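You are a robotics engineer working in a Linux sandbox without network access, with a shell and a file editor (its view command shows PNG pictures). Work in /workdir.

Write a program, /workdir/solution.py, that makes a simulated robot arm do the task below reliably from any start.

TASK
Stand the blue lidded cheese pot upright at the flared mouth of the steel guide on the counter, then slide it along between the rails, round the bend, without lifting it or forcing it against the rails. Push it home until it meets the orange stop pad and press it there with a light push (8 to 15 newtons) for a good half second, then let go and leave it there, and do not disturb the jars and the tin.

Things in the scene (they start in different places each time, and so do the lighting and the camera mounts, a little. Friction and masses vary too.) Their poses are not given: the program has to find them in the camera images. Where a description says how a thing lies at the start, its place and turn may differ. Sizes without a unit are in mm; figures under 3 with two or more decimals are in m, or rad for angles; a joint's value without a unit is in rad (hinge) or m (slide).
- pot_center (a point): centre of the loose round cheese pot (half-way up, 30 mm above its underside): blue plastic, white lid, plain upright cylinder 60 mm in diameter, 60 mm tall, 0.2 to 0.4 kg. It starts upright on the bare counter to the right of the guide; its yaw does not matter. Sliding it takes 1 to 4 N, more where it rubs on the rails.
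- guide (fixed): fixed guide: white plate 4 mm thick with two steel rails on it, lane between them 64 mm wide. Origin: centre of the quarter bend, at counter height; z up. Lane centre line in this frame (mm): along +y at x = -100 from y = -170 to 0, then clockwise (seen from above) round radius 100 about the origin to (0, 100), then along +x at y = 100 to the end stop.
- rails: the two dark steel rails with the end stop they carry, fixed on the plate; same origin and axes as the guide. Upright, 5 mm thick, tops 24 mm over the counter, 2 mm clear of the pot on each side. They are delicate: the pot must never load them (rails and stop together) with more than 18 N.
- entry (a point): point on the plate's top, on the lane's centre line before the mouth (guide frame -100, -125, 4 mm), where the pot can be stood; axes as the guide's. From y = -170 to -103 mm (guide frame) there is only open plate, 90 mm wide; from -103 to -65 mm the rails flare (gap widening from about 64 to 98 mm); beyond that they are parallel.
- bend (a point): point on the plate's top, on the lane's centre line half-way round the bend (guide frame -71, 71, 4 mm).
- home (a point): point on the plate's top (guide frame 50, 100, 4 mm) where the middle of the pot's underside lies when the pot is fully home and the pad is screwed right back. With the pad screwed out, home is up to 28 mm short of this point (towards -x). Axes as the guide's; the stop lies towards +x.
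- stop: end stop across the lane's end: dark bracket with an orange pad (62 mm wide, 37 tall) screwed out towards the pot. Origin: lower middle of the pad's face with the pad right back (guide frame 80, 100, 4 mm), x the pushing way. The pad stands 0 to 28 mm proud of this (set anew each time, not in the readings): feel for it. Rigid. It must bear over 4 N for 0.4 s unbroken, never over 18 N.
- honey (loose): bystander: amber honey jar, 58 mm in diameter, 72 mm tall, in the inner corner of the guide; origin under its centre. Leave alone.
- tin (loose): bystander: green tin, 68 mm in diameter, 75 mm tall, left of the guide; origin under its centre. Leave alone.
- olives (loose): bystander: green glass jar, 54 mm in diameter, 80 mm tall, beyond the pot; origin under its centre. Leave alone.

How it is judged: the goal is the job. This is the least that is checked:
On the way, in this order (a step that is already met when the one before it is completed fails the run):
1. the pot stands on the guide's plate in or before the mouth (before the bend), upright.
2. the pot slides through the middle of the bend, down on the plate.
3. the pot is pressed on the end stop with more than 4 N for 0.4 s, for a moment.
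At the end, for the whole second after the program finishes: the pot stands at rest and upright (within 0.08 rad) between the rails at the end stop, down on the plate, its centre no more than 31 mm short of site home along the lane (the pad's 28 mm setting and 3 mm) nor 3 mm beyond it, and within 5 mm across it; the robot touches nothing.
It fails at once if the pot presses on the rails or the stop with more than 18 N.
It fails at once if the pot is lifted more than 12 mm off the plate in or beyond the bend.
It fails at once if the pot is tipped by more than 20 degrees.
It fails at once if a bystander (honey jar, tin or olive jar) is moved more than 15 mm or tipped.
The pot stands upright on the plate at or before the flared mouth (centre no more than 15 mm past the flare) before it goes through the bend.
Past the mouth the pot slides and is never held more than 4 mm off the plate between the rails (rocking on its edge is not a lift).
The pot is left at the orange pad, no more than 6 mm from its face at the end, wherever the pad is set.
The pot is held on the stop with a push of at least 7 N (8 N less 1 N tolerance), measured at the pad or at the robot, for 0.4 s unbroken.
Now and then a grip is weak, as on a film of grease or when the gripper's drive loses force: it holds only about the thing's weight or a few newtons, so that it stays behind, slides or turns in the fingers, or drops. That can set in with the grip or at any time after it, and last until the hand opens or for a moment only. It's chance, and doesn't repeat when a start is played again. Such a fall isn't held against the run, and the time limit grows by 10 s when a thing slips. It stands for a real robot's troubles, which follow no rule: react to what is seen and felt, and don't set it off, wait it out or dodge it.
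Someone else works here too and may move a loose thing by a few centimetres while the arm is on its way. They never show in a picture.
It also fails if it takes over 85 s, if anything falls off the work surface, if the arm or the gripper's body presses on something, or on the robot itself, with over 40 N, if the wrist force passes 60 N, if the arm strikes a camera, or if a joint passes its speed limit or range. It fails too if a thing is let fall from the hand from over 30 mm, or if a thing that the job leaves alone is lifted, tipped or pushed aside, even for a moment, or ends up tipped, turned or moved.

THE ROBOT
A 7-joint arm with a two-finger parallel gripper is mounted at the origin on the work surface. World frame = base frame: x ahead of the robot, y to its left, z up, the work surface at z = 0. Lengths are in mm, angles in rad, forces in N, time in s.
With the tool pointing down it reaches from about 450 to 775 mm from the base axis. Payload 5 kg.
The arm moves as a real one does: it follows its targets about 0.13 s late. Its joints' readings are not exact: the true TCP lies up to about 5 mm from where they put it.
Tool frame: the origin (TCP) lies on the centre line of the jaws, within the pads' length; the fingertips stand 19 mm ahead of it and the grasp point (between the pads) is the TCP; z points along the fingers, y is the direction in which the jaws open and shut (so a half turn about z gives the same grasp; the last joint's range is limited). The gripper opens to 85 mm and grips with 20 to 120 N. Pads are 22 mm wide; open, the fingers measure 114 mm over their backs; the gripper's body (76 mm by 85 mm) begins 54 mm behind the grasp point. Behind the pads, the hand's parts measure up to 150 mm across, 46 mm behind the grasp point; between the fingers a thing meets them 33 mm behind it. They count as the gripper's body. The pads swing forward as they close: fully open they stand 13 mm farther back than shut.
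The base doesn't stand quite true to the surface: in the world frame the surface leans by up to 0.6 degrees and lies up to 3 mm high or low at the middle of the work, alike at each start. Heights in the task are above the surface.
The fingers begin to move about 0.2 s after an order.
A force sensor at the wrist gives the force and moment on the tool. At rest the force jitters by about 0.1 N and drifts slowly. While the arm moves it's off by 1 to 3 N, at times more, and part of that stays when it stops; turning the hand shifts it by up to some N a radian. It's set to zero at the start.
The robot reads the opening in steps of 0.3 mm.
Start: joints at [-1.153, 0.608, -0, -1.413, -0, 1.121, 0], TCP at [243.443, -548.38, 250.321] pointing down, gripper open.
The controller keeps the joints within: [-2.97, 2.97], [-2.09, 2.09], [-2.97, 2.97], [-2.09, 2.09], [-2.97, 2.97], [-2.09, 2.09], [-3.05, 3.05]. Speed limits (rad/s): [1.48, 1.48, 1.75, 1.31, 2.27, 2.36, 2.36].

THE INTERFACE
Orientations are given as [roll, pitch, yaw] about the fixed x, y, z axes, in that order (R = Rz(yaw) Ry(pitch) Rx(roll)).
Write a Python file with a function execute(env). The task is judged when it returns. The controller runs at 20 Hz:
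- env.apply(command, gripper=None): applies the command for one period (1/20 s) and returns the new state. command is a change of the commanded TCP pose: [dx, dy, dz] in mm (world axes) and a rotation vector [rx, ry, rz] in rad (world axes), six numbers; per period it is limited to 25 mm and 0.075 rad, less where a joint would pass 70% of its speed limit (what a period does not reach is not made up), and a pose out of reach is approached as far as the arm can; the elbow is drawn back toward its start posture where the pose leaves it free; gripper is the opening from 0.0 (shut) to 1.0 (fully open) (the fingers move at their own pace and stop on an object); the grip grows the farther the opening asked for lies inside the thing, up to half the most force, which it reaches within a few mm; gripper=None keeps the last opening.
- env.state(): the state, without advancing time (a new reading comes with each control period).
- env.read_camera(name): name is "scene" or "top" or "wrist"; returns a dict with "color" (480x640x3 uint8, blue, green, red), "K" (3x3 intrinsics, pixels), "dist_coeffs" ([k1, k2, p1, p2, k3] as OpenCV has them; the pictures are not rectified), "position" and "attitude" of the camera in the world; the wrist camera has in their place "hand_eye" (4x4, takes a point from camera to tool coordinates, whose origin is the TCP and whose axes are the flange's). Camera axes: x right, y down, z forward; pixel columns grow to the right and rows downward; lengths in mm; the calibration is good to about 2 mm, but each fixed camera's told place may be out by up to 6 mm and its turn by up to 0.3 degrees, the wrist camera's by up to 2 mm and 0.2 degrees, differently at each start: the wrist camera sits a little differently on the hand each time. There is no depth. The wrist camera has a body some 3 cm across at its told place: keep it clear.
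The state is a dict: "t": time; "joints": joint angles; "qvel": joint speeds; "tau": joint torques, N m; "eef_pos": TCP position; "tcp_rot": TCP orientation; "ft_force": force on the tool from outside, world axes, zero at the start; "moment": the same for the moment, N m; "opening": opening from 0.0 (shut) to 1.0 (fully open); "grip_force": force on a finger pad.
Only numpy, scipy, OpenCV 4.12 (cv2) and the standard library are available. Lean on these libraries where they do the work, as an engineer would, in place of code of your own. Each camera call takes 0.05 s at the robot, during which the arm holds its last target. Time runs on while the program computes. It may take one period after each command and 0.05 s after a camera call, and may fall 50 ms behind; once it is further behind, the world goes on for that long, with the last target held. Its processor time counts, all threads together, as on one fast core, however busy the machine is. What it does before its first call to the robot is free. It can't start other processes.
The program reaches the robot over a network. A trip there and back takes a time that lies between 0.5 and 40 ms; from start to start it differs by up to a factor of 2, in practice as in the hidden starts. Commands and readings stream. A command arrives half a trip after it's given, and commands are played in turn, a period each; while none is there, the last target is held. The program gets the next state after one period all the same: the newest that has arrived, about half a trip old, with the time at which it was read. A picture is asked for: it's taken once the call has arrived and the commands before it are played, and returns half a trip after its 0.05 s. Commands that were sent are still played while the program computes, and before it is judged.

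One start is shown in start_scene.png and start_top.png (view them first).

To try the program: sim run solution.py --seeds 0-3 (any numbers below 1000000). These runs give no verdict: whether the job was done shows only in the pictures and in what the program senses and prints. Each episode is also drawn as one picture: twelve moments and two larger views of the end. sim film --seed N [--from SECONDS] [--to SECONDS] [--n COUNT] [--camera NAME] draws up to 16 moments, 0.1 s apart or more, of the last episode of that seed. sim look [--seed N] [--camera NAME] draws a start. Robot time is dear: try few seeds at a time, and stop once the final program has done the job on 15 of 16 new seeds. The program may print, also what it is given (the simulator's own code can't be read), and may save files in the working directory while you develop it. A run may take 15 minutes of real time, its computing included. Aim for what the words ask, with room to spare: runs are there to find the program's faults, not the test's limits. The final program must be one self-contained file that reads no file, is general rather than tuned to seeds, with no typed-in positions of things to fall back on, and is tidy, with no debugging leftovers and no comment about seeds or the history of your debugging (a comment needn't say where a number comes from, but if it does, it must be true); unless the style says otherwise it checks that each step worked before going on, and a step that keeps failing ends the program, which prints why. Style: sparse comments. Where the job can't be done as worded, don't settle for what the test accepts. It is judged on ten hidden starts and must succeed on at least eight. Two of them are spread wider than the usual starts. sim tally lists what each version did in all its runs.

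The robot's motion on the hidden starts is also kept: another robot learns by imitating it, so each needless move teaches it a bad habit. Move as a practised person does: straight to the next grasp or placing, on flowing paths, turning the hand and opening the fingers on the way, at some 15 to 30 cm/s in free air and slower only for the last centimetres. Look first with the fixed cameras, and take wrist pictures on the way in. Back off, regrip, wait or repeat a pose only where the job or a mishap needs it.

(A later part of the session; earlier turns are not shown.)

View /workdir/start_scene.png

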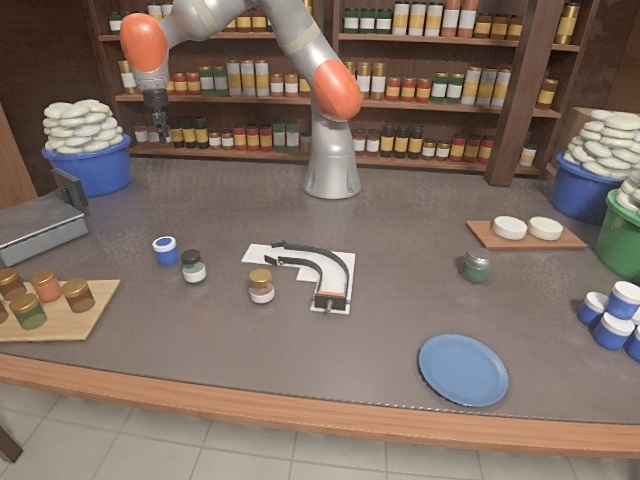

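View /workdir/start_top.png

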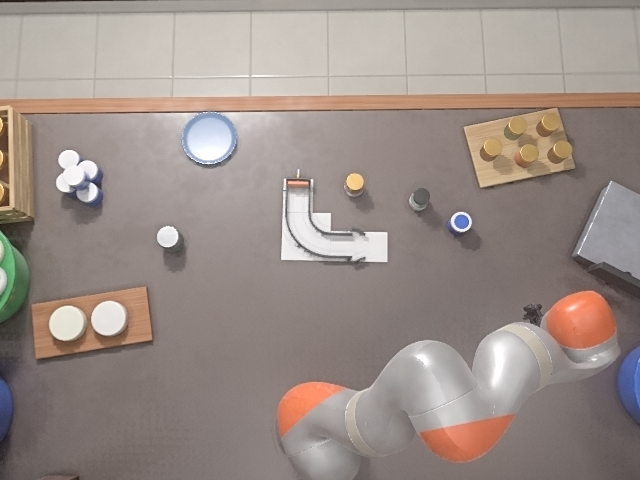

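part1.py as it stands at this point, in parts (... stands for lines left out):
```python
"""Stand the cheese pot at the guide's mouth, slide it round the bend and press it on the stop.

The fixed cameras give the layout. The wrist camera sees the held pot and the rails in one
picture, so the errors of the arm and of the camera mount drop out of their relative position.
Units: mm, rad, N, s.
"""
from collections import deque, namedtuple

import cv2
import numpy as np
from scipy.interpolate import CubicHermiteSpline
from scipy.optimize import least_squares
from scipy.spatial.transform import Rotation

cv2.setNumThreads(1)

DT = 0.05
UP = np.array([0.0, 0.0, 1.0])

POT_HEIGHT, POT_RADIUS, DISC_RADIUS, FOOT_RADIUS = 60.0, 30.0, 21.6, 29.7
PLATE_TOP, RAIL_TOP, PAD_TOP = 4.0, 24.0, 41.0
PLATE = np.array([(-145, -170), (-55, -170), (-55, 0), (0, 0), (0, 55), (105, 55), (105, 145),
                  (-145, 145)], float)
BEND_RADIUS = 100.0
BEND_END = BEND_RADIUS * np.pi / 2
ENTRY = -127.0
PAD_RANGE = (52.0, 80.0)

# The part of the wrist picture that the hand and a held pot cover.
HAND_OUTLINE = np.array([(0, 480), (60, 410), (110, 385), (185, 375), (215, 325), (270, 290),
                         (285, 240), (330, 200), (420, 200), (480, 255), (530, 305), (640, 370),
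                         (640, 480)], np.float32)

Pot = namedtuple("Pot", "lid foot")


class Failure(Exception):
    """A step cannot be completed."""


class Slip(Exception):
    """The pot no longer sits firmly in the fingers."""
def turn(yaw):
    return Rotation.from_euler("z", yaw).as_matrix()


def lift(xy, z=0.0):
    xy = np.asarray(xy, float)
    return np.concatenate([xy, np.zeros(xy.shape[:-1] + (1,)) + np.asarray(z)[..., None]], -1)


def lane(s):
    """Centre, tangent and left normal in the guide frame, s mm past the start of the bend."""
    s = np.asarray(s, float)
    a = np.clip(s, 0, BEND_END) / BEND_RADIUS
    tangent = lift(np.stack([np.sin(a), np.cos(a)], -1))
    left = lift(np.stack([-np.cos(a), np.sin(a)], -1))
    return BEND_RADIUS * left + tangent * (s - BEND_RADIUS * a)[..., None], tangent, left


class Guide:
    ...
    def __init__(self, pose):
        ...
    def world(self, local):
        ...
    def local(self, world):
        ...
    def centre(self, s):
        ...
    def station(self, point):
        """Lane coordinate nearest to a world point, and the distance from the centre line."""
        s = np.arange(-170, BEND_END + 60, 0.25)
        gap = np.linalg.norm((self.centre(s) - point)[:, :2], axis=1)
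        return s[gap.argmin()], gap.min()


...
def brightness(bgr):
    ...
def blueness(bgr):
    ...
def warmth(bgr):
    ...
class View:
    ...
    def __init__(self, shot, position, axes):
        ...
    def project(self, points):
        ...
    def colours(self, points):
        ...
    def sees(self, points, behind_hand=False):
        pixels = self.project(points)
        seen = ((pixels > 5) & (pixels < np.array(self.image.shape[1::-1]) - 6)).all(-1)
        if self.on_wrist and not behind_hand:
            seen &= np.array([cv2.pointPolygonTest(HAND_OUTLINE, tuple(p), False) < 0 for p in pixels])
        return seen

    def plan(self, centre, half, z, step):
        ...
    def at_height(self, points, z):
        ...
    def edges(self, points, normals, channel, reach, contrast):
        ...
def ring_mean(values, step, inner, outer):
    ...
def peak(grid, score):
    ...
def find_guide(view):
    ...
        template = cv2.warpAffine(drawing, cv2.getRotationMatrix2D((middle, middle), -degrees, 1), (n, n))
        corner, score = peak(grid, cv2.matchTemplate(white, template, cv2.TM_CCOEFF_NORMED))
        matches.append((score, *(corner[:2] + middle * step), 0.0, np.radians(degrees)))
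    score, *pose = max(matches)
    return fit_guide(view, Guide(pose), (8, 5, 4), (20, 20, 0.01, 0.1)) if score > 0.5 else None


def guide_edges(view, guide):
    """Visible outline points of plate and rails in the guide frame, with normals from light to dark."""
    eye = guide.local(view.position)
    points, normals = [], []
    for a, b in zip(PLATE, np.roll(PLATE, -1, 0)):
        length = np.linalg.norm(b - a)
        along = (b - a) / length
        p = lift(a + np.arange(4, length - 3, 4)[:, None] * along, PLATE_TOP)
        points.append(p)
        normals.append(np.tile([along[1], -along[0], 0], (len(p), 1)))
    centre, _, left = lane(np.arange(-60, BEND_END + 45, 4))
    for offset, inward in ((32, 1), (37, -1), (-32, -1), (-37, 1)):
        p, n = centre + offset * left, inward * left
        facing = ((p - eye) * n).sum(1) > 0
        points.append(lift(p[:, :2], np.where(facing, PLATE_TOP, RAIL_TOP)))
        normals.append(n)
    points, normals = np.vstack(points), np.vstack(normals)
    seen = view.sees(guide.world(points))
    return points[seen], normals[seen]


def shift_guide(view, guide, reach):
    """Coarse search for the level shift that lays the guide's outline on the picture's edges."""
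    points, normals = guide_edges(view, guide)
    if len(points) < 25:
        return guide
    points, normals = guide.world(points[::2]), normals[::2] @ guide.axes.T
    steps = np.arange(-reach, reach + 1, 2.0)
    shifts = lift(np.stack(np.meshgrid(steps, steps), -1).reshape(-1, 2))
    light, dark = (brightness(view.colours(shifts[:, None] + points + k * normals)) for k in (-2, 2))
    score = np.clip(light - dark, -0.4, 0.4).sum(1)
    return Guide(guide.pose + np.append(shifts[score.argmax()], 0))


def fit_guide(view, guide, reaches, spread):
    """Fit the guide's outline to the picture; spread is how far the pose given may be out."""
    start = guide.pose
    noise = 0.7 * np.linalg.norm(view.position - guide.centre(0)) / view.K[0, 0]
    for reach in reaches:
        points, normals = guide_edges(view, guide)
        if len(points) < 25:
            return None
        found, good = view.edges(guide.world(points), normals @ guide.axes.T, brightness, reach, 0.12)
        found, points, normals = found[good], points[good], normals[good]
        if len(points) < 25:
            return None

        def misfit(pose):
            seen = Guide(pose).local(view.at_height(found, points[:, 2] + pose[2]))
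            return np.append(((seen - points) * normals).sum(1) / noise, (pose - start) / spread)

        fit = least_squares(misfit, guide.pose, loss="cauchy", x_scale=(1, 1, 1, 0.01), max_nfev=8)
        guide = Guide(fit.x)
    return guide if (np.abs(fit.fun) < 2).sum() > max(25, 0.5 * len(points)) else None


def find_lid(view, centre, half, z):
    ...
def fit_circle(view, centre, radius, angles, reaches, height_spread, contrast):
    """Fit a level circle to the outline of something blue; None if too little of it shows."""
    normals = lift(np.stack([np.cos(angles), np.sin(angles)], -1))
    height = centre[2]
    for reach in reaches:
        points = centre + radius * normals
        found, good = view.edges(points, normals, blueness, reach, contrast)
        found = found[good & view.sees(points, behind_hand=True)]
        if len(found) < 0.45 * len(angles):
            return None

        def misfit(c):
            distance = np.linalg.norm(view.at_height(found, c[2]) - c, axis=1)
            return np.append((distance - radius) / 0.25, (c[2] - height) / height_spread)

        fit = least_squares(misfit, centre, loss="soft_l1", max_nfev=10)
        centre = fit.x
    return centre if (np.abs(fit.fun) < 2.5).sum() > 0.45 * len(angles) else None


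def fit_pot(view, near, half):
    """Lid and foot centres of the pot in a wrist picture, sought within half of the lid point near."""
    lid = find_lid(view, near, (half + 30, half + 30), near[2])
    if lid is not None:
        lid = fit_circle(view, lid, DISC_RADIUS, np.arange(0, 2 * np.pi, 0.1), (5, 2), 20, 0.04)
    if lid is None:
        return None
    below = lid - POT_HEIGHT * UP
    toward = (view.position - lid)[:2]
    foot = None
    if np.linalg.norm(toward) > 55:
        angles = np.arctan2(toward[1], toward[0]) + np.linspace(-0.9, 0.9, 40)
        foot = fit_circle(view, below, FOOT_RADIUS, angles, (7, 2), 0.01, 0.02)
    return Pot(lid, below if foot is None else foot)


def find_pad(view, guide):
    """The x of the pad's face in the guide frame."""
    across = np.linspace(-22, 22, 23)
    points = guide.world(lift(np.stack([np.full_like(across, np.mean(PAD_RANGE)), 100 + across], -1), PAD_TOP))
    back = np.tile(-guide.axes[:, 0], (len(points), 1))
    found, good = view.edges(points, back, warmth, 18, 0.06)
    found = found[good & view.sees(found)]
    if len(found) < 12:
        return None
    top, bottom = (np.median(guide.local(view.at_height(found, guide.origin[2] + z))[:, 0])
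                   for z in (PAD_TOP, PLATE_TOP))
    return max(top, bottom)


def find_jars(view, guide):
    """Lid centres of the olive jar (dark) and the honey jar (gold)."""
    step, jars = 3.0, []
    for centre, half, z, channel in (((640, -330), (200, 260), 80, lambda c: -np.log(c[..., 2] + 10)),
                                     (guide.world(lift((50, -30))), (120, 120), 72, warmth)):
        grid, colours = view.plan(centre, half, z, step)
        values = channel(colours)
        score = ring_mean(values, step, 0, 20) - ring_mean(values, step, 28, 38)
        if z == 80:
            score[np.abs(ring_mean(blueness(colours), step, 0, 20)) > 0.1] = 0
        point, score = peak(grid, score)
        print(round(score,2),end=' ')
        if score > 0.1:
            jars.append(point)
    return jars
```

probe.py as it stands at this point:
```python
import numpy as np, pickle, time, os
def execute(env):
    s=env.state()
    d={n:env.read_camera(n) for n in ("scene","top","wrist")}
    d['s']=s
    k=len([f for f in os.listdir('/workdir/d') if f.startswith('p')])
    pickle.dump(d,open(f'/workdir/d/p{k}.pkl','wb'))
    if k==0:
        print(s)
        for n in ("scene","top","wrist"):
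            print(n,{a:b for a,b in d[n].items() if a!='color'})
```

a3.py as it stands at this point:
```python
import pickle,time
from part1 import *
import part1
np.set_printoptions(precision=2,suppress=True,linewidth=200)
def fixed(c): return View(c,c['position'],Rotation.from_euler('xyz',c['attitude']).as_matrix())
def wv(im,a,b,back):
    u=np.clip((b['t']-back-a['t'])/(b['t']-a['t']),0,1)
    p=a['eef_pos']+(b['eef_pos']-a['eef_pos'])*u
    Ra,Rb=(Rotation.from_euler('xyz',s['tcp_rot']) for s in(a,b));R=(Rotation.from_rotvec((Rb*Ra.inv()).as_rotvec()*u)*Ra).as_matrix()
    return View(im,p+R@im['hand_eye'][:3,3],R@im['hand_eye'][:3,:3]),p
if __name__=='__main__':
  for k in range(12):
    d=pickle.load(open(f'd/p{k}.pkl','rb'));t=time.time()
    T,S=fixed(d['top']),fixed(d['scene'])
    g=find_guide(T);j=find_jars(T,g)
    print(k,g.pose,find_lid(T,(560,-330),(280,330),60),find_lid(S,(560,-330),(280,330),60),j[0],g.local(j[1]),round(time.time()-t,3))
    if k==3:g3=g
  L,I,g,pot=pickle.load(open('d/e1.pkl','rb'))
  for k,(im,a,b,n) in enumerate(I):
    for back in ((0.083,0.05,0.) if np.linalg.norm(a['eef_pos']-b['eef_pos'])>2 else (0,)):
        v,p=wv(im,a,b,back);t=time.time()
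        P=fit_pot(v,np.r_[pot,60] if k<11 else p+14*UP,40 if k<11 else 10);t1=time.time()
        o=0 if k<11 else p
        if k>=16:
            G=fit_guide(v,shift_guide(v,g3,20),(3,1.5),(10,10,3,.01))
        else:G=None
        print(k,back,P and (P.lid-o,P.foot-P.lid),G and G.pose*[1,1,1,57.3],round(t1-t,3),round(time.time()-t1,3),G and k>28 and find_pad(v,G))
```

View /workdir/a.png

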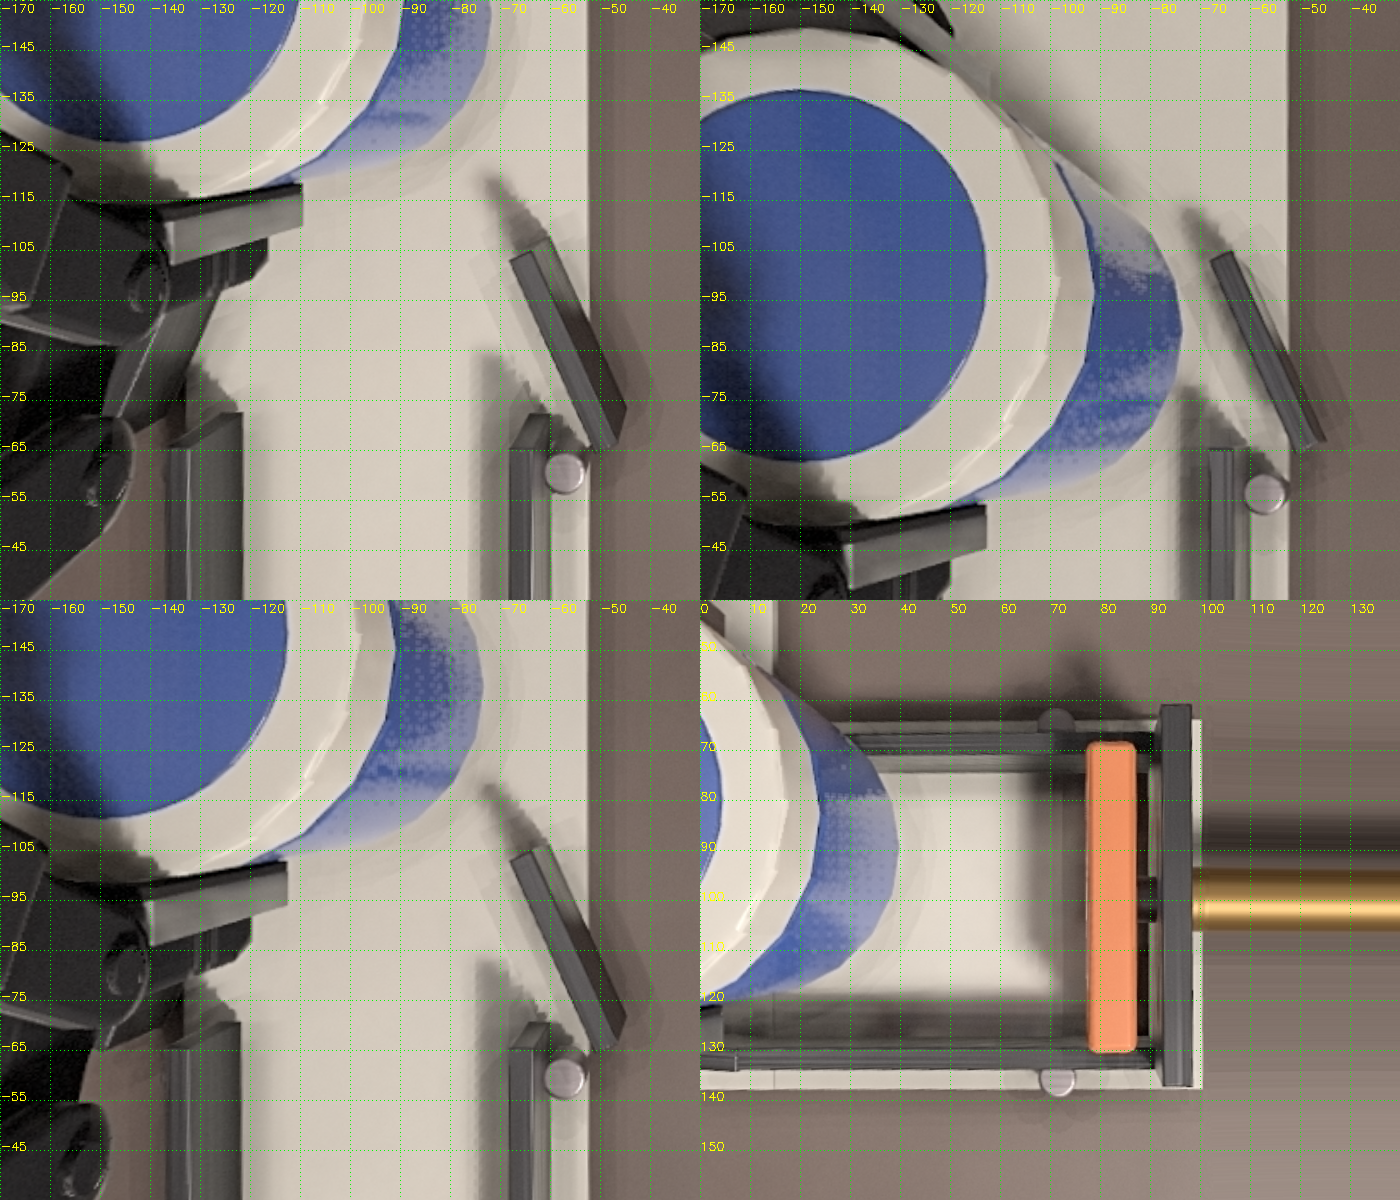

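```bash
cd /workdir; python3 - <<'E'
s=open('part1.py').read()
def rep(a,b):
    global s
    assert s.count(a)==1,a
    s=s.replace(a,b)
rep('POT_HEIGHT, POT_RADIUS, DISC_RADIUS, FOOT_RADIUS = 60.0, 30.0, 21.6, 29.7','POT_RADIUS, FOOT_RADIUS = 30.0, 29.7\nDISC_RADIUS, DISC_HEIGHT = 21.6, 61.0  # the blue disc on the lid')
s=s.replace('POT_HEIGHT','DISC_HEIGHT')
rep('''HAND_OUTLINE = np.array([(0, 480), (60, 410), (110, 385), (185, 375), (215, 325), (270, 290),
                         (285, 240), (330, 200), (420, 200), (480, 255), (530, 305), (640, 370),
                         (640, 480)], np.float32)
''','''HAND_MASK = cv2.fillPoly(np.zeros((480, 640), np.uint8), [np.int32(
    [(0, 480), (60, 410), (110, 385), (185, 375), (215, 325), (265, 290), (280, 235), (330, 195),
     (425, 195), (490, 255), (535, 300), (640, 370), (640, 480)])], 1)

GRASP_DEPTH = 17.0  # TCP below the lid; the fingertips then pass over the rails
HOVER = 42.0  # TCP above the lid until the hand is centred
CARRY_LIFT = 13.0  # low, so that a dropped pot stays upright
OPEN, LOOSE, SHUT = 1.0, 0.9, 0.6
FREE_SPEED, SLIDE_SPEED = 270.0, 70.0
PUSH, PUSH_BAND, PUSH_TIME = 12.0, (10.0, 14.5), 0.75
ATTEMPTS = 5
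''')
rep('''            seen &= np.array([cv2.pointPolygonTest(HAND_OUTLINE, tuple(p), False) < 0 for p in pixels])
''','''            columns, rows = pixels[seen].astype(int).T
            seen[seen] = HAND_MASK[rows, columns] == 0
''')
rep('''    return Rotation.from_euler("z", yaw).as_matrix()
''','''    return cv2.Rodrigues(yaw * UP)[0]
''')
rep('''        """Lane coordinate nearest to a world point, and the distance from the centre line."""
        s = np.arange(-170, BEND_END + 60, 0.25)
        gap = np.linalg.norm((self.centre(s) - point)[:, :2], axis=1)
        return s[gap.argmin()], gap.min()
''','''        """Lane coordinate of a world point, and its distance to the left of the centre line."""
        x, y, _ = local = self.local(point)
        s = y if y < 0 else BEND_END + x if x > 0 else BEND_RADIUS * np.arctan2(y, -x)
        centre, _, left = lane(s)
        return s, (local - centre) @ left
''')
a=s.index('def guide_edges');b=s.index('def shift_guide')
s=s[:a]+'''def guide_outline():
    """Points on the edges of plate and rails, normals from light to dark, and which are rails'."""
    def side(a, b):
        length = np.linalg.norm(b - a)
        along = (b - a) / length
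        points = lift(a + np.arange(2, length - 1, 3)[:, None] * along)
        return points, np.tile([along[1], -along[0], 0], (len(points), 1))

    parts = [side(a, b) for a, b in zip(PLATE, np.roll(PLATE, -1, 0))]
    on_plate = sum(len(points) for points, _ in parts)
    centre, _, left = lane(np.arange(-62, BEND_END + 45, 4))
    parts += [(centre + offset * left, inward * left)
              for offset, inward in ((32, 1), (37, -1), (-32, -1), (-37, 1))]
    flare_faces = [((-68, -103), (-51, -65)), ((-46.4, -67), (-63.4, -105)),
                   ((-149, -65), (-132, -103)), ((-136.6, -105), (-153.6, -67))]
    parts += [side(a, b) for a, b in np.array(flare_faces)]
    points, normals = (np.vstack(part) for part in zip(*parts))
    return points, normals, np.arange(len(points)) >= on_plate


OUTLINE = guide_outline()


def guide_edges(view, guide):
    """The outline as this view shows it: a rail's foot where its face is seen, otherwise its top."""
    points, normals, on_rail = OUTLINE
    hidden_face = ((points - guide.local(view.position)) * normals).sum(1) < 0
    points = lift(points[:, :2], np.where(on_rail & hidden_face, RAIL_TOP, PLATE_TOP))
    seen = view.sees(guide.world(points))
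    return points[seen], normals[seen]


'''+s[b:]
rep('loss="cauchy", x_scale=(1, 1, 1, 0.01), max_nfev=8)','loss="cauchy", x_scale=(1, 1, 1, 0.01), ftol=1e-2)')
rep('loss="soft_l1", max_nfev=10)','loss="soft_l1", ftol=1e-2)')
a=s.index('def find_jars')
s=s[:a]+'''def find_jars(view, guide):
    """Lid centres of the olive jar (dark, and unlike a shadow not brown) and the honey jar (gold)."""
    def contrast(values):
        return ring_mean(values, step, 0, 20) - ring_mean(values, step, 30, 42)

    step = 3.0
    grid, colours = view.plan((640, -330), (200, 260), 80, step)
    _, green, red = np.moveaxis(np.log(colours + 10), -1, 0)
    grey = np.abs(ring_mean(blueness(colours), step, 0, 20)) < 0.06
    tint = np.minimum(ring_mean(green - red, step, 0, 20), 0.02) - np.median(green - red)
    olives = peak(grid, np.maximum(contrast(-red), 0) * tint * grey)
    grid, colours = view.plan(guide.world(lift((60, -45))), (120, 120), 72, step)
    honey = peak(grid, contrast(warmth(colours)))
    return [point for (point, score), least in ((olives, 0.005), (honey, 0.08)) if score > least]


def track_jar(before, after, jar):
    """Where a jar stands now, by matching its look in two pictures from one fixed camera."""
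    step, size, reach = 2.0, 30, 60
    _, patch = before.plan(jar, (size, size), jar[2] - 10, step)
    grid, area = after.plan(jar, (size + reach, size + reach), jar[2] - 10, step)
    corner, score = peak(grid, cv2.matchTemplate(area, patch, cv2.TM_CCOEFF_NORMED))
    return lift(corner[:2] + size, jar[2]) if score > 0.75 else jar
'''
open('part1.py','w').write(s)
E
cat > part2.py <<'E'


# ---------------------------------------------------------------- planning

def jar_clearance(points, yaws, jars):
    """Least gap between the jars and the open fingers (or the pot between them) at each pose."""
    jaw = np.stack([-np.sin(yaws), np.cos(yaws)], -1)
    gap = np.full(np.broadcast_shapes(points.shape[:-1], np.shape(yaws)), np.inf)
    for jar in jars:
        to_jar = jar[:2] - points[..., :2]
        along = np.clip((to_jar * jaw).sum(-1, keepdims=True), -50, 50)
        fingers = np.linalg.norm(to_jar - along * jaw, axis=-1) - 16
        gap = np.minimum(gap, np.minimum(fingers, np.linalg.norm(to_jar, axis=-1) - POT_RADIUS) - 29)
    return gap


def grasp_yaw(lid, guide, jars):
    """The yaw nearest to the guide's that keeps the fingers well clear of the jars."""
    offsets = np.radians(np.arange(-90, 91, 5))
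    gap = np.minimum(jar_clearance(lid, guide.yaw + offsets, jars), 30)
    return guide.yaw + offsets[np.argmax(gap - 3 * np.abs(offsets))]


def carry_path(start, yaw, guide, jars):
    """A short level curve from start into the mouth, round jars and rails: points and yaws."""
    start, end, ahead = start[:2], guide.centre(ENTRY)[:2], guide.axes[:2, 1]
    span = np.linalg.norm(end - start)
    heading, first, last = (a.reshape(-1, 1) for a in np.meshgrid(
        np.arange(0, 2 * np.pi, np.pi / 12), span * np.array([0.25, 0.5, 0.8]),
        np.minimum(span * np.array([0.3, 0.5]), 130)))
    leave = first * np.hstack([np.cos(heading), np.sin(heading)])
    u = np.linspace(0, 1, 60)
    paths = CubicHermiteSpline([0, 1], [start + 0 * leave, end + 0 * leave],
                               [3 * leave, 3 * last * ahead])(u).swapaxes(0, 1)
    yaws = np.interp(u, [0.2, 0.8], [yaw, guide.yaw])
    jar_gap = jar_clearance(paths, yaws, jars)
    rails = guide.world(OUTLINE[0][OUTLINE[2]][::4])[:, :2]
    rail_gap = KDTree(rails).query(paths[:, :45])[0] - POT_RADIUS
    cost = (np.linalg.norm(np.diff(paths, axis=1), axis=-1).sum(1)
            + 5 * np.linalg.norm(np.diff(paths, 2, axis=1), axis=-1).sum(1)
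            + 30 * np.maximum(35 - jar_gap, 0).mean(1) + 30 * np.maximum(25 - rail_gap, 0).mean(1)
            + 30 * np.maximum(425 - np.linalg.norm(paths, axis=-1), 0).mean(1))
    best = cost.argmin()
    if jar_gap[best].min() < min(5, jar_gap[best, 0] - 2):
        raise Failure("no way to the guide clears the jars")
    return paths[best], yaws


def travel_time(points, yaws):
    """Time for an eased move through evenly spaced poses, within the hand's and the elbow's speed."""
    reach2 = points[:, 0] ** 2 + points[:, 1] ** 2 + (points[:, 2] - 80) ** 2
    elbow = np.arccos(np.clip((reach2 - 420 ** 2 - 400 ** 2) / (2 * 420 * 400), -1, 1))
    pace = np.max([np.linalg.norm(np.diff(points, axis=0), axis=1) / FREE_SPEED,
                   np.abs(np.diff(elbow)) / 0.8, np.abs(np.diff(yaws)) / 1.2], axis=0)
    u = np.linspace(0, 1, len(pace))
    easing = 1.5 * (4 * u * (1 - u)) ** 0.45
    length = np.linalg.norm(np.diff(points, axis=0), axis=1).sum()
    return max((pace * easing).max() * len(pace), np.sqrt(length / 120), 0.2)


class Floor:
    """Height at which the hand carries the pot on the plate, from a plane through recent contacts."""

    def __init__(self):
        self.contacts = deque(maxlen=30)

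    def add(self, position, load):
        self.contacts.append(position + UP * (0.003 * (load - 3) - 0.02))

    def height(self, position):
        points = np.array(self.contacts)
        weights = 0.85 ** np.arange(len(points))[::-1]
        rows = lift(points[:, :2] - position[:2], 1.0) * weights[:, None]
        rows = np.vstack([rows, 6 * np.eye(3)[:2]])
        return np.linalg.lstsq(rows, np.append(points[:, 2] * weights, [0, 0]), rcond=None)[0][2]


# ---------------------------------------------------------------- robot

class Arm:
    """The robot with its hand pointing down; keeps the commanded pose (x, y, z, yaw)."""

    def __init__(self, env):
        self.env = env
        self.states = deque([env.state()], maxlen=8)
        self.target = np.append(self.position, self.state["tcp_rot"][2])
        self.velocity = np.zeros(4)

    @property
    def state(self):
        return self.states[-1]

    @property
    def position(self):
        return np.array(self.state["eef_pos"])

    def force(self, count=1):
        return np.mean([state["ft_force"] for state in list(self.states)[-count:]], axis=0)

    def step(self, target=None, gripper=None):
        change = np.zeros(4)
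        if target is not None:
            change[:len(target)] = target - self.target[:len(target)]
        self.states.append(self.env.apply([*change[:3], 0.0, 0.0, change[3]], gripper))
        self.target, self.velocity = self.target + change, change / DT

    def halt(self):
        """Take the target back to where the hand is, which also sheds any contact force."""
        self.step(self.position)
        self.velocity = np.zeros(4)

    def curve(self, goal, duration):
        """Poses, one per period, that lead from the present motion to rest at goal."""
        n = int(np.ceil(duration / DT))
        spline = CubicHermiteSpline([0, n * DT], [self.target, goal], [self.velocity, np.zeros(4)])
        return spline(DT * np.arange(1, n + 1))

    def time_to(self, goal):
        poses = np.linspace(self.target, goal, 20)
        return travel_time(poses[:, :3], poses[:, 3])

    def move(self, position):
        goal = np.append(position, self.target[3])
        for pose in self.curve(goal, self.time_to(goal)):
            self.step(pose)

    def fixed_view(self, name):
        shot = self.env.read_camera(name)
        return View(shot, shot["position"], Rotation.from_euler("xyz", shot["attitude"]).as_matrix())

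    def wrist_view(self):
        """A wrist picture, and the TCP's position when it was taken."""
        shot = self.env.read_camera("wrist")
        self.states.append(self.env.state())
        recent = list({state["t"]: state for state in self.states}.values())[-3:]
        times = [state["t"] - self.state["t"] for state in recent]
        attitudes = Rotation.from_euler("xyz", [state["tcp_rot"] for state in recent])
        poses = np.hstack([[state["eef_pos"] for state in recent],
                           (attitudes * attitudes[-1].inv()).as_rotvec()])
        # The picture is one period older than the state that follows it.
        pose = np.polyval(np.polyfit(times, poses, len(recent) - 1), -DT)
        axes = (Rotation.from_rotvec(pose[3:]) * attitudes[-1]).as_matrix()
        mount = shot["hand_eye"]
        return View(shot, pose[:3] + axes @ mount[:3, 3], axes @ mount[:3, :3]), pose[:3], axes


class Job:
    def __init__(self, env):
        self.arm = Arm(env)
        self.placed = False  # the pot has been stood at the mouth and is not to be lifted again
        self.guide_seen = False  # by the wrist camera
        self.pad = None
        self.jaw_centre = 0.0  # tool y at which the wrist camera sees a gripped pot

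    def run(self):
        self.survey()
        self.approach()
        for _ in range(ATTEMPTS):
            try:
                self.grip()
                if not self.placed:
                    self.carry()
                    self.set_down()
                self.slide()
                self.press()
            except Slip as slip:
                print(f"Gripping again: {slip}.")
                self.let_go()
                self.reseat()
                continue
            if self.leave():
                return
            self.approach()
        raise Failure(f"the pot was not brought home in {ATTEMPTS} grips")

    # ------------------------------------------------------------ looking

    def survey(self):
        for _ in range(3):
            top, self.scene = self.arm.fixed_view("top"), self.arm.fixed_view("scene")
            self.guide = find_guide(top) or find_guide(self.scene)
            self.lid = self.search((top, self.scene))
            if self.guide is not None and self.lid is not None:
                self.jars = self.first_jars = find_jars(top, self.guide)
                return
        raise Failure("the fixed cameras do not show the guide and the pot")

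    def search(self, views):
        for view in views:
            lid = find_lid(view, (560, -200), (280, 460), DISC_HEIGHT)
            if lid is not None:
                return lid
        return None

    def look_for_pot(self, half):
        view, _, _ = self.arm.wrist_view()
        pot = fit_pot(view, self.lid, half)
        if pot is not None:
            self.lid = pot.lid
        return pot

    def inspect(self, with_guide=True):
        """One wrist picture: how the pot sits in the hand, and where the guide lies."""
        view, position, axes = self.arm.wrist_view()
        expected = position + axes @ self.seat
        pot = fit_pot(view, expected, 15)
        if pot is None:
            self.lid = expected
            raise Slip("the pot is not in the hand")
        self.lid, seat = pot.lid, (pot.lid - position) @ axes
        if not self.seat_seen:
            self.seat[1] = seat[1]
        if np.linalg.norm(seat - self.seat) > 2.5 or np.linalg.norm((pot.foot - pot.lid)[:2]) > 3.5:
            raise Slip("the pot has moved in the fingers")
        if not self.seat_seen:
            self.seat, self.jaw_centre, self.seat_seen = seat, seat[1], True
        self.foot = (pot.foot - position) @ axes
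        if with_guide:
            if self.guide_seen:
                guide = fit_guide(view, self.guide, (2.5, 1.5), (1, 1, 0.5, 0.002))
            else:
                guide = fit_guide(view, shift_guide(view, self.guide, 22), (3, 1.5), (5, 5, 1.5, 0.004))
            if guide is not None:
                self.guide, self.guide_seen = guide, True
        return view

    def foot_offset(self, yaw):
        """From the TCP to the middle of the pot's underside, in world axes."""
        return turn(yaw) @ (self.foot * (1, -1, -1))

    def check_fingers(self):
        state = self.arm.state
        if state["opening"] < self.grip_opening - 0.025 or state["grip_force"] < 15:
            raise Slip("the fingers have lost their hold")

    # ------------------------------------------------------------ taking the pot

    def grasp_pose(self):
        if self.placed:
            # Close on the lane's centre line, so that the jaws cannot force the pot on a rail.
            yaw, spot = self.arm.target[3], self.guide.centre(self.guide.station(self.lid)[0])
        else:
            yaw, spot = grasp_yaw(self.lid, self.guide, self.jars), self.lid
        xy = (spot + turn(yaw)[:, 1] * self.jaw_centre)[:2]
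        return np.array([*xy, self.lid[2] - GRASP_DEPTH, yaw])

    def approach(self):
        """Sweep in over the pot, steering by wrist pictures, and come down round it."""
        arm = self.arm

        def sweep(duration):
            goal = self.grasp_pose()
            poses = arm.curve(goal, duration)
            hover = goal[2] + GRASP_DEPTH + HOVER
            sinking = -np.clip((arm.target[2] - hover) / duration, 0, 100)
            poses[:, 2] = CubicHermiteSpline([0, 1], [arm.target[2], hover], duration * np.array(
                [arm.velocity[2], sinking]))(np.linspace(0, 1, len(poses) + 1)[1:])
            return poses

        def time_left():
            return arm.time_to(self.grasp_pose() + [0, 0, GRASP_DEPTH + HOVER, 0])

        poses, late = sweep(time_left()), 11
        if len(poses) > late:
            for pose in poses[:-late]:
                arm.step(pose, OPEN)
            before = self.lid
            self.look_for_pot(60)
            poses = sweep(late * DT + np.linalg.norm(self.lid - before) / 150)
        for _ in range(4):
            for pose in poses:
                arm.step(pose, OPEN)
            if self.look_for_pot(60) is None:
                lid = self.search(arm.fixed_view(name) for name in ("scene", "top"))
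                if lid is None:
                    raise Failure("the pot is not to be seen upright")
                self.lid = lid
            else:
                miss = self.grasp_pose() - arm.target
                if np.linalg.norm(miss[:2]) < 7 and abs(miss[3]) < 0.2:
                    for pose in arm.curve(self.grasp_pose(), 0.7):
                        arm.step(pose)
                    return
            poses = sweep(time_left())
        raise Failure("the hand cannot be centred over the pot")

    def grip(self):
        arm = self.arm
        arm.step(gripper=SHUT)
        if not self.placed:
            scene = arm.fixed_view("scene")
            self.jars = [track_jar(self.scene, scene, jar) for jar in self.first_jars]
            arm.step()
            self.route = carry_path(arm.target, arm.target[3], self.guide, self.jars)
            if not self.guide_seen:
                self.guide = Guide([*self.guide.origin[:2], self.lid[2] - DISC_HEIGHT, self.guide.yaw])
        for _ in range(20):
            arm.step()
            if arm.state["grip_force"] > 30:
                break
        self.grip_opening = arm.state["opening"]
        self.grip_height = arm.position[2]
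        if not 0.64 < self.grip_opening < 0.76:
            raise Slip("the fingers did not close on the pot")
        self.check_fingers()
        self.seat = ((self.lid - arm.position) @ turn(arm.target[3])) * (1, -1, -1)
        self.seat[1], self.seat_seen = self.jaw_centre, False
        self.foot = self.seat + DISC_HEIGHT * UP
        if self.placed:
            self.inspect()

    def let_go(self):
        """Stop, lower a pot that still hangs, and open the fingers."""
        arm = self.arm
        if self.placed:
            arm.halt()
        else:
            arm.move(arm.target[:3] + 0.05 * arm.velocity[:3])
            over_plate = cv2.pointPolygonTest(
                PLATE.astype(np.float32), tuple(self.guide.local(arm.position)[:2]), True) > -POT_RADIUS
            self.lid = arm.target[:3] + UP * (self.lid[2] - arm.position[2])
            pot = self.look_for_pot(25)
            if pot is not None:
                gap = pot.foot[2] - self.guide.origin[2] - PLATE_TOP * over_plate
                if gap > 4:
                    arm.move(arm.target[:3] - UP * (gap - 3))
        self.open_fingers(LOOSE if self.placed else OPEN)

    def open_fingers(self, opening):
        for _ in range(30):
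            self.arm.step(gripper=opening)
            if self.arm.state["opening"] > opening - 0.06:
                return
        raise Failure("the fingers do not open")

    def reseat(self):
        """Bring the open hand round the pot again: directly if it is between the fingers."""
        arm = self.arm
        self.lid = arm.position + UP * GRASP_DEPTH
        if self.look_for_pot(30) is not None:
            goal = self.grasp_pose()
            along, across, _ = (goal - arm.target)[:3] @ turn(arm.target[3])
            if abs(along) < 30 and abs(across) < 8:
                arm.move(goal[:3])
                return
        arm.move(lift(arm.target[:2], self.guide.origin[2] + DISC_HEIGHT + HOVER + 15))
        self.lid[2] = self.guide.origin[2] + DISC_HEIGHT
        self.approach()

    # ------------------------------------------------------------ to the mouth

    def entry_pose(self, clearance):
        yaw = self.route[1][-1]
        return np.append(self.guide.centre(ENTRY) + clearance * UP - self.foot_offset(yaw), yaw)

    def carry(self):
        """Lift the pot just clear and take it to just above the plate at the mouth."""
        arm, (path, yaws) = self.arm, self.route
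        height = max(self.grip_height + CARRY_LIFT, self.entry_pose(6)[2])
        distance = np.append(0, np.cumsum(np.linalg.norm(np.diff(path, axis=0), axis=1)))
        route = make_interp_spline(distance / distance[-1], np.column_stack([lift(path, height), yaws]))
        even = route(np.linspace(0, 1, 40))
        duration = travel_time(even[:, :3], even[:, 3])
        times = np.arange(DT, duration + 0.15, DT)
        poses = route(ease((times - 0.15) / duration))
        poses[:, 2] -= (height - self.grip_height) * (1 - ease(times / 0.3))
        final = max(np.argmax(np.linalg.norm(poses[:, :2] - path[-1], axis=1) < 40), 7)
        poses = np.vstack([poses, np.tile(poses[-1], (8, 1))])

        felt, quiet = [], 0
        for i, pose in enumerate(poses[:final + 1]):
            arm.step(pose)
            self.check_fingers()
            quiet += 1
            if i >= 6:
                felt.append(arm.force())
            change = arm.force(2) - np.median(felt, axis=0) if len(felt) > 2 else np.zeros(3)
            if i == 6 or quiet > 3 and (change[2] > 1.3 or np.linalg.norm(change[:2]) > 4):
                self.inspect(with_guide=False)
                quiet = 0

        self.inspect()
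        goal = self.entry_pose(4)
        for pose in arm.curve(goal, max(0.5, np.linalg.norm((goal - arm.target)[:3]) / 80)):
            arm.step(pose)
            self.check_fingers()
        for _ in range(3):
            self.inspect()
            if self.guide_seen:
                return
        raise Failure("the wrist camera does not find the guide's mouth")

    def set_down(self):
        arm = self.arm
        goal = self.entry_pose(1.0)
        for pose in arm.curve(goal, max(0.3, arm.time_to(goal))):
            arm.step(pose)
        arm.step(arm.target[:3] - 0.12 * UP)
        self.hanging = arm.force(2)
        for count in range(50):
            arm.step(arm.target[:3] - 0.12 * UP)
            self.check_fingers()
            if (arm.force() - self.hanging)[2] > 1.8:
                break
            if count > 1:
                self.hanging = 0.7 * self.hanging + 0.3 * np.array(arm.states[-3]["ft_force"])
        else:
            raise Slip("the plate was not felt under the pot")
        arm.halt()
        self.inspect()
        gap = arm.position + self.foot_offset(arm.target[3]) - self.guide.centre(ENTRY)
        if abs(gap[2]) > 2.5 or np.linalg.norm(gap[:2]) > 6:
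            raise Slip("the pot does not stand at the mouth")
        self.placed = True

    # ------------------------------------------------------------ along the lane

    def lane_state(self):
        """The commanded pot's station and sideways offset, and the force on it (back, left, up)."""
        arm = self.arm
        s, offset = self.guide.station(arm.target[:3] + self.foot_offset(arm.target[3]))
        _, tangent, left = lane(s)
        force = (arm.force() - self.hanging) @ self.guide.axes
        return s, offset, np.array([-force @ tangent, force @ left, force[2]])

    def advance(self, distance):
        """One period along the lane, keeping the pot on the plate and giving way to a rail."""
        arm = self.arm
        s, offset, (_, sideways, load) = self.lane_state()
        give = np.clip(0.03 * (sideways - np.clip(sideways, -3, 3)), -0.3, 0.3)
        self.aside = np.clip(self.aside + give, -3, 3)
        limit = 0.01 + 0.12 * abs(distance)
        offset += give if give else np.clip(0.3 * (self.aside - offset), -limit, limit)
        centre, _, left = lane(s + distance)
        target = self.guide.world(centre + offset * left) - self.foot_offset(arm.target[3])
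        self.floor.add(arm.position, load)
        target[2] = self.floor.height(target)
        arm.step(target)
        self.check_fingers()

    def contact_station(self):
        return BEND_END + (PAD_RANGE[0] if self.pad is None else self.pad) - POT_RADIUS

    def slide(self):
        """Slide the pot to just short of the pad."""
        arm, self.floor, self.aside = self.arm, Floor(), 0.0
        speed, blocks, checked_height = 0.0, 0, arm.position[2]
        looks = [s for s in (-35, 40, 105, BEND_END - 8, BEND_END + 14) if s > self.lane_state()[0]]
        quiet = 0
        while True:
            s, _, (back, sideways, load) = self.lane_state()
            quiet += 1
            odd = abs(sideways) > 4 or abs(arm.position[2] - checked_height) > 1.2
            blocked = np.hypot(back, sideways) > 9 + 0.5 * np.clip(load, 0, 10)
            if blocked:
                blocks += 1
                if blocks > 5:
                    raise Failure("the pot keeps jamming in the lane")
                self.advance(self.guide.station(arm.position + self.foot_offset(arm.target[3]))[0] - s - 1)
                speed = 0.0
            if blocked or looks and s >= looks[0] or odd and quiet > 5:
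                view = self.inspect()
                if s > BEND_END - 15:
                    self.pad = find_pad(view, self.guide) or self.pad
                looks = [look for look in looks if look > s]
                quiet, checked_height = 0, arm.position[2]
            remaining = self.contact_station() - 1.0 - self.lane_state()[0]
            if remaining < 0.05:
                return
            speed = min(speed + 200 * DT, SLIDE_SPEED / (1 + max(abs(sideways) - 3, 0)),
                        np.sqrt(2 * 120 * remaining), 5 * remaining + 2)
            self.advance(speed * DT)

    def press(self):
        """Feel for the pad, and hold the push on it."""
        arm, since = self.arm, None
        checked = start = self.lane_state()[0]
        seat = self.foot
        for _ in range(int(30 / DT)):
            s, _, (back, _, _) = self.lane_state()
            if PUSH_BAND[0] < back < PUSH_BAND[1]:
                since = arm.state["t"] if since is None else since
                if arm.state["t"] - since >= PUSH_TIME:
                    return
            else:
                since = None
            if s > checked + 1.5:
                self.inspect(with_guide=False)
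                checked = s - 0.7
                if np.linalg.norm(self.foot - seat) > 1.2:
                    raise Slip("the pot gives way in the fingers at the pad")
            if s > min(BEND_END + PAD_RANGE[1] - POT_RADIUS + 4, start + 32):
                break
            self.advance(np.clip(0.006 * (PUSH - back), -0.15, 0.07))
        raise Failure("no steady push on the pad was felt")

    def leave(self):
        """Ease the push, let go, rise clear and check that the pot stands at the pad."""
        arm = self.arm
        pad = self.guide.local(arm.position + self.foot_offset(arm.target[3]))[0] + POT_RADIUS
        arm.step(arm.target[:3] - 0.3 * self.guide.axes[:, 0], LOOSE)
        self.open_fingers(LOOSE)
        arm.move(arm.target[:3] + UP * (GRASP_DEPTH + HOVER))
        pot = self.look_for_pot(25)
        if pot is None:
            raise Failure("the pot is not seen at the pad after letting go")
        x, y, _ = self.guide.local(pot.lid)
        return abs(pad - POT_RADIUS - x) < 4 and abs(y - BEND_RADIUS) < 4


def execute(env):
    job = Job(env)
    try:
        job.run()
        print("The pot is home.")
    except Failure as failure:
        job.arm.halt()
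        print(f"Stopped: {failure}.")
E
python3 - <<'E'
s=open('/workdir/part1.py').read()
s=s.replace("from scipy.interpolate import CubicHermiteSpline","from scipy.interpolate import CubicHermiteSpline, make_interp_spline").replace("from scipy.spatial.transform","from scipy.spatial import KDTree\nfrom scipy.spatial.transform")
s=s.replace("def lane(s):","def ease(u):\n    u = np.clip(u, 0, 1)\n    return u * u * (3 - 2 * u)\n\n\ndef lane(s):")
open('/workdir/part1.py','w').write(s)
open('/workdir/solution.py','w').write(s+open('/workdir/part2.py').read())
E
sed -i 's/^from part1/from solution/; s/(0.083,0.05,0.)/(0.05,)/; s/fit_guide(v,shift_guide(v,g3,20),(3,1.5),(10,10,3,.01))/fit_guide(v,shift_guide(v,Guide(g3.pose+[0,0,5,0]),22),(3,1.5),(5,5,1.5,.004))/' a3.py; python3 a3.py
cat > tail.py <<'E'

import pickle,os,time
_execute=execute
def execute(env):
    L=[];I=[];E=[];ph=['']
    class W:
        def state(s): return env.state()
        def apply(s,c,g=None):
            r=env.apply(c,g);L.append((ph[0],np.array(c),g,r));return r
        def read_camera(s,n):
            r=env.read_camera(n);I.append((n,len(L),r));return r
    J=[]
    def wrap(n):
        f=getattr(Job,n)
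        def g(self,*a,**k):
            J[:]=[self];old=ph[0]
            if n not in('inspect','look_for_pot'):ph[0]=n
            try: return f(self,*a,**k)
            finally:
                ph[0]=old;E.append((n,len(L),self.arm.state['t'],self.arm.target.copy(),{k:(v.pose if k=='guide' else np.copy(v)) for k,v in vars(self).items() if k in('guide','lid','foot','seat','pad','hanging','aside','jars') and v is not None}))
        setattr(Job,n,g)
    for n in 'survey approach grip carry set_down slide press leave let_go reseat inspect look_for_pot'.split(): wrap(n)
    k=len([f for f in os.listdir('/workdir/d') if f.startswith('r')]);print('log',k)
    try: _execute(W())
    finally: pickle.dump((L,I,E),open(f'/workdir/d/r{k}.pkl','wb'))
E
cat > go.sh <<'E'
cat solution.py tail.py > dev.py; sim run dev.py --seeds $1
E
```

```text
0 [545.08 -17.98   0.    -0.25] [ 512.5 -227.5   60. ] [ 505. -230.   60.] [ 680. -257.   80.] [ 86.19 -38.43  72.  ] 0.239
1 [596.85  -8.49   0.    -0.2 ] [ 432.5 -477.5   60. ] [ 425. -475.   60.] [ 671. -242.   80.] [ 72.97 -48.44  72.  ] 0.202
2 [565.61 -28.76   0.    -0.21] [ 487.5 -325.    60. ] [ 475. -335.   60.] [ 644. -248.   80.] [ 69.81 -33.65  72.  ] 0.198
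3 [602.76  52.32   0.     0.04] [ 517.5 -372.5   60. ] [ 517.5 -365.    60. ] [ 686. -245.   80.] [ 53.61 -53.73  72.  ] 0.193
4 [491.16 206.64   0.     0.22] [ 547.5 -305.    60. ] [ 557.5 -315.    60. ] [ 653. -239.   80.] [ 48.96 -39.41  72.  ] 0.199
5 [525.02  25.28   0.    -0.11] [ 372.5 -362.5   60. ] [ 367.5 -370.    60. ] [ 647. -230.   80.] [ 90.15 -44.64  72.  ] 0.203
6 [535.58  -4.42   0.    -0.06] [ 530.  -437.5   60. ] [ 522.5 -442.5   60. ] [ 641. -236.   80.] [ 52.46 -69.5   72.  ] 0.205
7 [588.14  76.68   0.    -0.13] [ 532.5 -302.5   60. ] [ 520. -300.   60.] [ 641. -266.   80.] [ 67.93 -59.07  72.  ] 0.189
8 [589.81  72.01   0.     0.15] [ 417.5 -392.5   60. ] [ 422.5 -387.5   60. ] [ 623. -269.   80.] [ 66.73 -61.15  72.  ] 0.172
9 [632.1    8.28   0.     0.14] [ 647.5 -270.    60. ] [ 635.  -272.5   60. ] [ 665. -386.   80.] [ 65.53 -48.79  72.  ] 0.151
10 [561.51  51.08   0.    -0.18] [ 422.5 -385.    60. ] [ 427.5 -385.    60. ] [ 638. -311.   80.] [ 86.05 -37.3   72.  ] 0.146
11 [523.23 -48.59   0.    -0.23] [ 480.  -492.5   60. ] [ 485.  -502.5   60. ] [ 608. -260.   80.] [ 71.54 -54.59  72.  ] 0.159
0 0.05 None None 0.005 0.0 None
1 0.05 None None 0.006 0.0 None
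2 0.05 (array([ 509.3 , -341.74,   66.24]), array([  1.19,   0.58, -61.  ])) None 0.028 0.0 None
3 0.05 (array([ 509.46, -341.56,   66.41]), array([  0.52,  -0.1 , -61.  ])) None 0.026 0.0 None
4 0.05 (array([ 509.74, -341.16,   66.09]), array([  0.4 ,   0.21, -61.  ])) None 0.024 0.0 None
5 0 (array([ 509.79, -341.09,   66.01]), array([  0.43,   0.12, -61.  ])) None 0.026 0.0 None
6 0.05 (array([ 509.75, -341.04,   65.53]), array([  0.6 ,   0.08, -61.  ])) None 0.026 0.0 None
7 0.05 (array([ 509.83, -341.01,   65.76]), array([  0.51,   0.01, -61.  ])) None 0.027 0.0 None
8 0.05 (array([ 509.95, -341.  ,   65.98]), array([  0.35,  -0.05, -61.  ])) None 0.029 0.0 None
9 0.05 (array([ 509.97, -341.03,   66.04]), array([  0.3 ,  -0.07, -61.  ])) None 0.029 0.0 None
10 0 (array([ 510.  , -340.99,   65.95]), array([  0.27,  -0.07, -61.  ])) None 0.029 0.0 None
11 0 (array([ 3.03,  0.11, 19.58]), array([  0.28,  -0.06, -61.  ])) None 0.028 0.0 None
12 0 (array([ 3.04,  0.1 , 19.49]), array([  0.36,   0.05, -61.  ])) None 0.028 0.0 None
13 0.05 (array([ 3.03,  0.1 , 19.49]), array([  0.37,   0.05, -61.  ])) None 0.027 0.0 None
14 0.05 (array([ 3.03,  0.1 , 19.5 ]), array([  0.36,  -0.01, -61.  ])) None 0.028 0.0 None
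15 0.05 (array([ 3.04,  0.11, 19.51]), array([  0.36,   0.02, -61.  ])) None 0.029 0.0 None
16 0.05 (array([ 3.04,  0.1 , 19.51]), array([  0.37,   0.03, -61.  ])) [605.24  62.18   4.59   3.02] 0.025 0.018 False
17 0.05 (array([ 3.04,  0.09, 19.52]), array([  0.35,   0.02, -61.  ])) [606.04  61.93   4.41   2.76] 0.025 0.026 False
18 0.05 (array([ 3.04,  0.09, 19.5 ]), array([  0.36,  -0.03, -61.  ])) [606.17  61.98   4.27   2.71] 0.021 0.031 False
19 0.05 (array([ 3.04,  0.08, 19.5 ]), array([  0.27,  -0.31, -61.  ])) [606.02  62.92   3.95   2.71] 0.023 0.035 False
20 0.05 (array([ 3.02,  0.06, 19.46]), array([  0.17,  -0.24, -61.  ])) [606.17  63.22   3.94   2.72] 0.022 0.031 False
21 0 (array([ 3.01,  0.05, 19.45]), array([  0.08,  -0.14, -61.  ])) [606.15  63.48   3.93   2.71] 0.025 0.033 False
22 0 (array([ 3.02,  0.04, 19.63]), array([  0.03,  -0.09, -61.  ])) [606.3   63.59   4.34   2.69] 0.026 0.026 False
23 0 (array([ 3.03,  0.05, 19.48]), array([  0.23,  -0.31, -61.  ])) [606.05  63.08   4.12   2.73] 0.022 0.037 False
24 0 (array([ 3.02,  0.05, 19.47]), array([  0.  ,  -0.08, -61.  ])) [606.05  63.07   3.84   2.78] 0.024 0.045 False
25 0 (array([ 3.01,  0.04, 19.45]), array([ -0.03,  -0.14, -61.  ])) [606.12  62.91   4.14   2.79] 0.027 0.071 False
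26 0 (array([ 3.03,  0.04, 19.47]), array([  0.11,  -0.18, -61.  ])) [606.19  63.64   3.48   2.69] 0.027 0.059 False
27 0 (array([ 3.02,  0.03, 19.45]), array([  0.18,  -0.23, -61.  ])) [606.06  63.12   4.3    2.73] 0.027 0.073 False
28 0 (array([ 3.04,  0.04, 19.48]), array([  0.29,  -0.48, -61.  ])) [606.1   63.14   4.95   2.81] 0.026 0.056 False
29 0 (array([ 3.03,  0.03, 19.45]), array([  0.15,  -0.44, -61.  ])) [606.36  63.12   4.99   2.53] 0.025 0.042 None
30 0 (array([ 3.05,  0.04, 19.49]), array([  0.04,  -0.27, -61.  ])) [607.66  62.95   5.38   2.64] 0.024 0.032 75.73285605925707
```

```bash
cd /workdir; cat > ed.py <<'E'
s=open('/workdir/solution.py').read()
def rep(a,b):
    global s
    assert s.count(a)==1,(s.count(a),a)
    s=s.replace(a,b)
def between(a,b,new):
    global s
    i=s.index(a);j=s.index(b,i);s=s[:i]+new+s[j:]
def save(): open('/workdir/solution.py','w').write(s)
E
python3 - <<'E'
from ed import *
between('def fit_pot','def find_pad','''def fit_lid(view, near, half):
    """The lid's centre in a wrist picture, sought within half of the point near."""
    lid = find_lid(view, near, (half + 30, half + 30), near[2])
    if lid is None:
        return None
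    return fit_circle(view, lid, DISC_RADIUS, np.arange(0, 2 * np.pi, 0.1), (5, 2), 20, 0.04)


def fit_foot(view, lid):
    """The centre of the held pot's underside, from the part of its rim that faces the camera."""
    toward = view.position - lid
    angles = np.arctan2(toward[1], toward[0]) + np.linspace(-0.9, 0.9, 40)
    return fit_circle(view, lid - DISC_HEIGHT * UP, FOOT_RADIUS, angles, (7, 2), 0.01, 0.02)


''')
rep('Pot = namedtuple("Pot", "lid foot")\n\n','')
rep('deque, namedtuple','deque')
between('    def look_for_pot','    def check_fingers','''    def look_for_pot(self, half):
        lid = fit_lid(self.arm.wrist_view()[0], self.lid, half)
        if lid is not None:
            self.lid = lid
        return lid is not None

    def inspect(self, with_guide=True):
        """One wrist picture: how the pot sits in the hand, and where guide and pad lie."""
        view, position, axes = self.arm.wrist_view()
        lid = fit_lid(view, position + axes @ self.seat, 15)
        if lid is None:
            raise Slip("the pot is not in the hand")
        self.lid, self.seat = lid, (lid - position) @ axes
        moved = self.seat - self.first_seat
        if np.linalg.norm(moved) > 1.2 if self.seat_seen else np.linalg.norm(moved[::2]) > 2.5:
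            raise Slip("the pot has moved in the fingers")
        if not self.seat_seen:
            self.first_seat, self.jaw_centre, self.seat_seen = self.seat, self.seat[1], True
        if not self.placed:  # later a rail or the pad hides the foot
            foot = fit_foot(view, lid)
            if foot is not None:
                if np.linalg.norm((foot - lid)[:2]) > 3:
                    raise Slip("the pot hangs askew")
                self.stem = (foot - lid) @ axes
        s = self.guide.station(lid)[0]
        if not with_guide or self.pad is not None and s > self.contact_station() - 10:
            return
        if self.guide_seen:
            guide = fit_guide(view, self.guide, (2.5, 1.5), (1, 1, 0.5, 0.002))
        else:
            guide = fit_guide(view, shift_guide(view, self.guide, 22), (3, 1.5), (5, 5, 1.5, 0.004))
        if guide is not None:
            self.guide, self.guide_seen = guide, True
        if s > BEND_END - 15:
            self.pad = find_pad(view, self.guide) or self.pad

    def foot_offset(self, yaw):
        """From the TCP to the middle of the pot's underside, in world axes."""
        return turn(yaw) @ ((self.seat + self.stem) * (1, -1, -1))

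''')
rep('''        self.jaw_centre = 0.0  # tool y at which the wrist camera sees a gripped pot
''','''        self.seat = self.first_seat = None  # the held lid in the tool frame, now and when gripped
        self.stem = DISC_HEIGHT * UP  # from lid to underside, in the tool frame
        self.jaw_centre = 0.0  # tool y at which the wrist camera sees a gripped pot
''')
rep('if self.look_for_pot(60) is None:','if not self.look_for_pot(60):')
rep('''        self.seat[1], self.seat_seen = self.jaw_centre, False
        self.foot = self.seat + DISC_HEIGHT * UP
''','''        self.seat[1] = self.jaw_centre
        self.first_seat, self.seat_seen = self.seat, False
''')
between('            self.lid = arm.target[:3] + UP * (self.lid','        self.open_fingers(LOOSE if','''            self.lid = arm.position + UP * GRASP_DEPTH
            if self.look_for_pot(25):
                gap = self.lid[2] - DISC_HEIGHT - self.guide.origin[2] - PLATE_TOP * over_plate
                if gap > 4:
                    arm.move(arm.target[:3] - UP * (gap - 3))
''')
rep('if self.look_for_pot(30) is not None:','if self.look_for_pot(30):')
rep('''                view = self.inspect()
                if s > BEND_END - 15:
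                    self.pad = find_pad(view, self.guide) or self.pad
''','''                self.inspect()
''')
rep('        seat = self.foot\n','')
rep('''                if np.linalg.norm(self.foot - seat) > 1.2:
                    raise Slip("the pot gives way in the fingers at the pad")
''','')
rep('''        pot = self.look_for_pot(25)
        if pot is None:
            raise Failure("the pot is not seen at the pad after letting go")
        x, y, _ = self.guide.local(pot.lid)''','''        if not self.look_for_pot(25):
            raise Failure("the pot is not seen at the pad after letting go")
        x, y, _ = self.guide.local(self.lid)''')
save()
E
sed -i "s/'foot'/'stem'/" tail.py
cat > show.py <<'E'
import pickle,sys,numpy as np
import matplotlib
E
python3 show.py; sh go.sh 3
```

```text
seed 3: ran (28.44 s)
  peaks (forces smoothed over 0.04 s; joint_speed as a share of its limit): {'wrist_N': 18.85, 'joint_speed': 0.32}; upsets: ['pot was moved 25 mm at 1.1 s']
  printed:
    log 0
    Gripping again: the pot does not stand at the mouth.
    Gripping again: the pot does not stand at the mouth.
    Gripping again: the pot does not stand at the mouth.
    Gripping again: the pot does not stand at the mouth.
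    Gripping again: the pot does not stand at the mouth.
    Stopped: the pot was not brought home in 5 grips.
seed 3 drawn, picture: /workdir/pics/film_15_3.png
1 run
Traceback (most recent call last):
  File "/workdir/show.py", line 2, in <module>
    import matplotlib
ModuleNotFoundError: No module named 'matplotlib'
```

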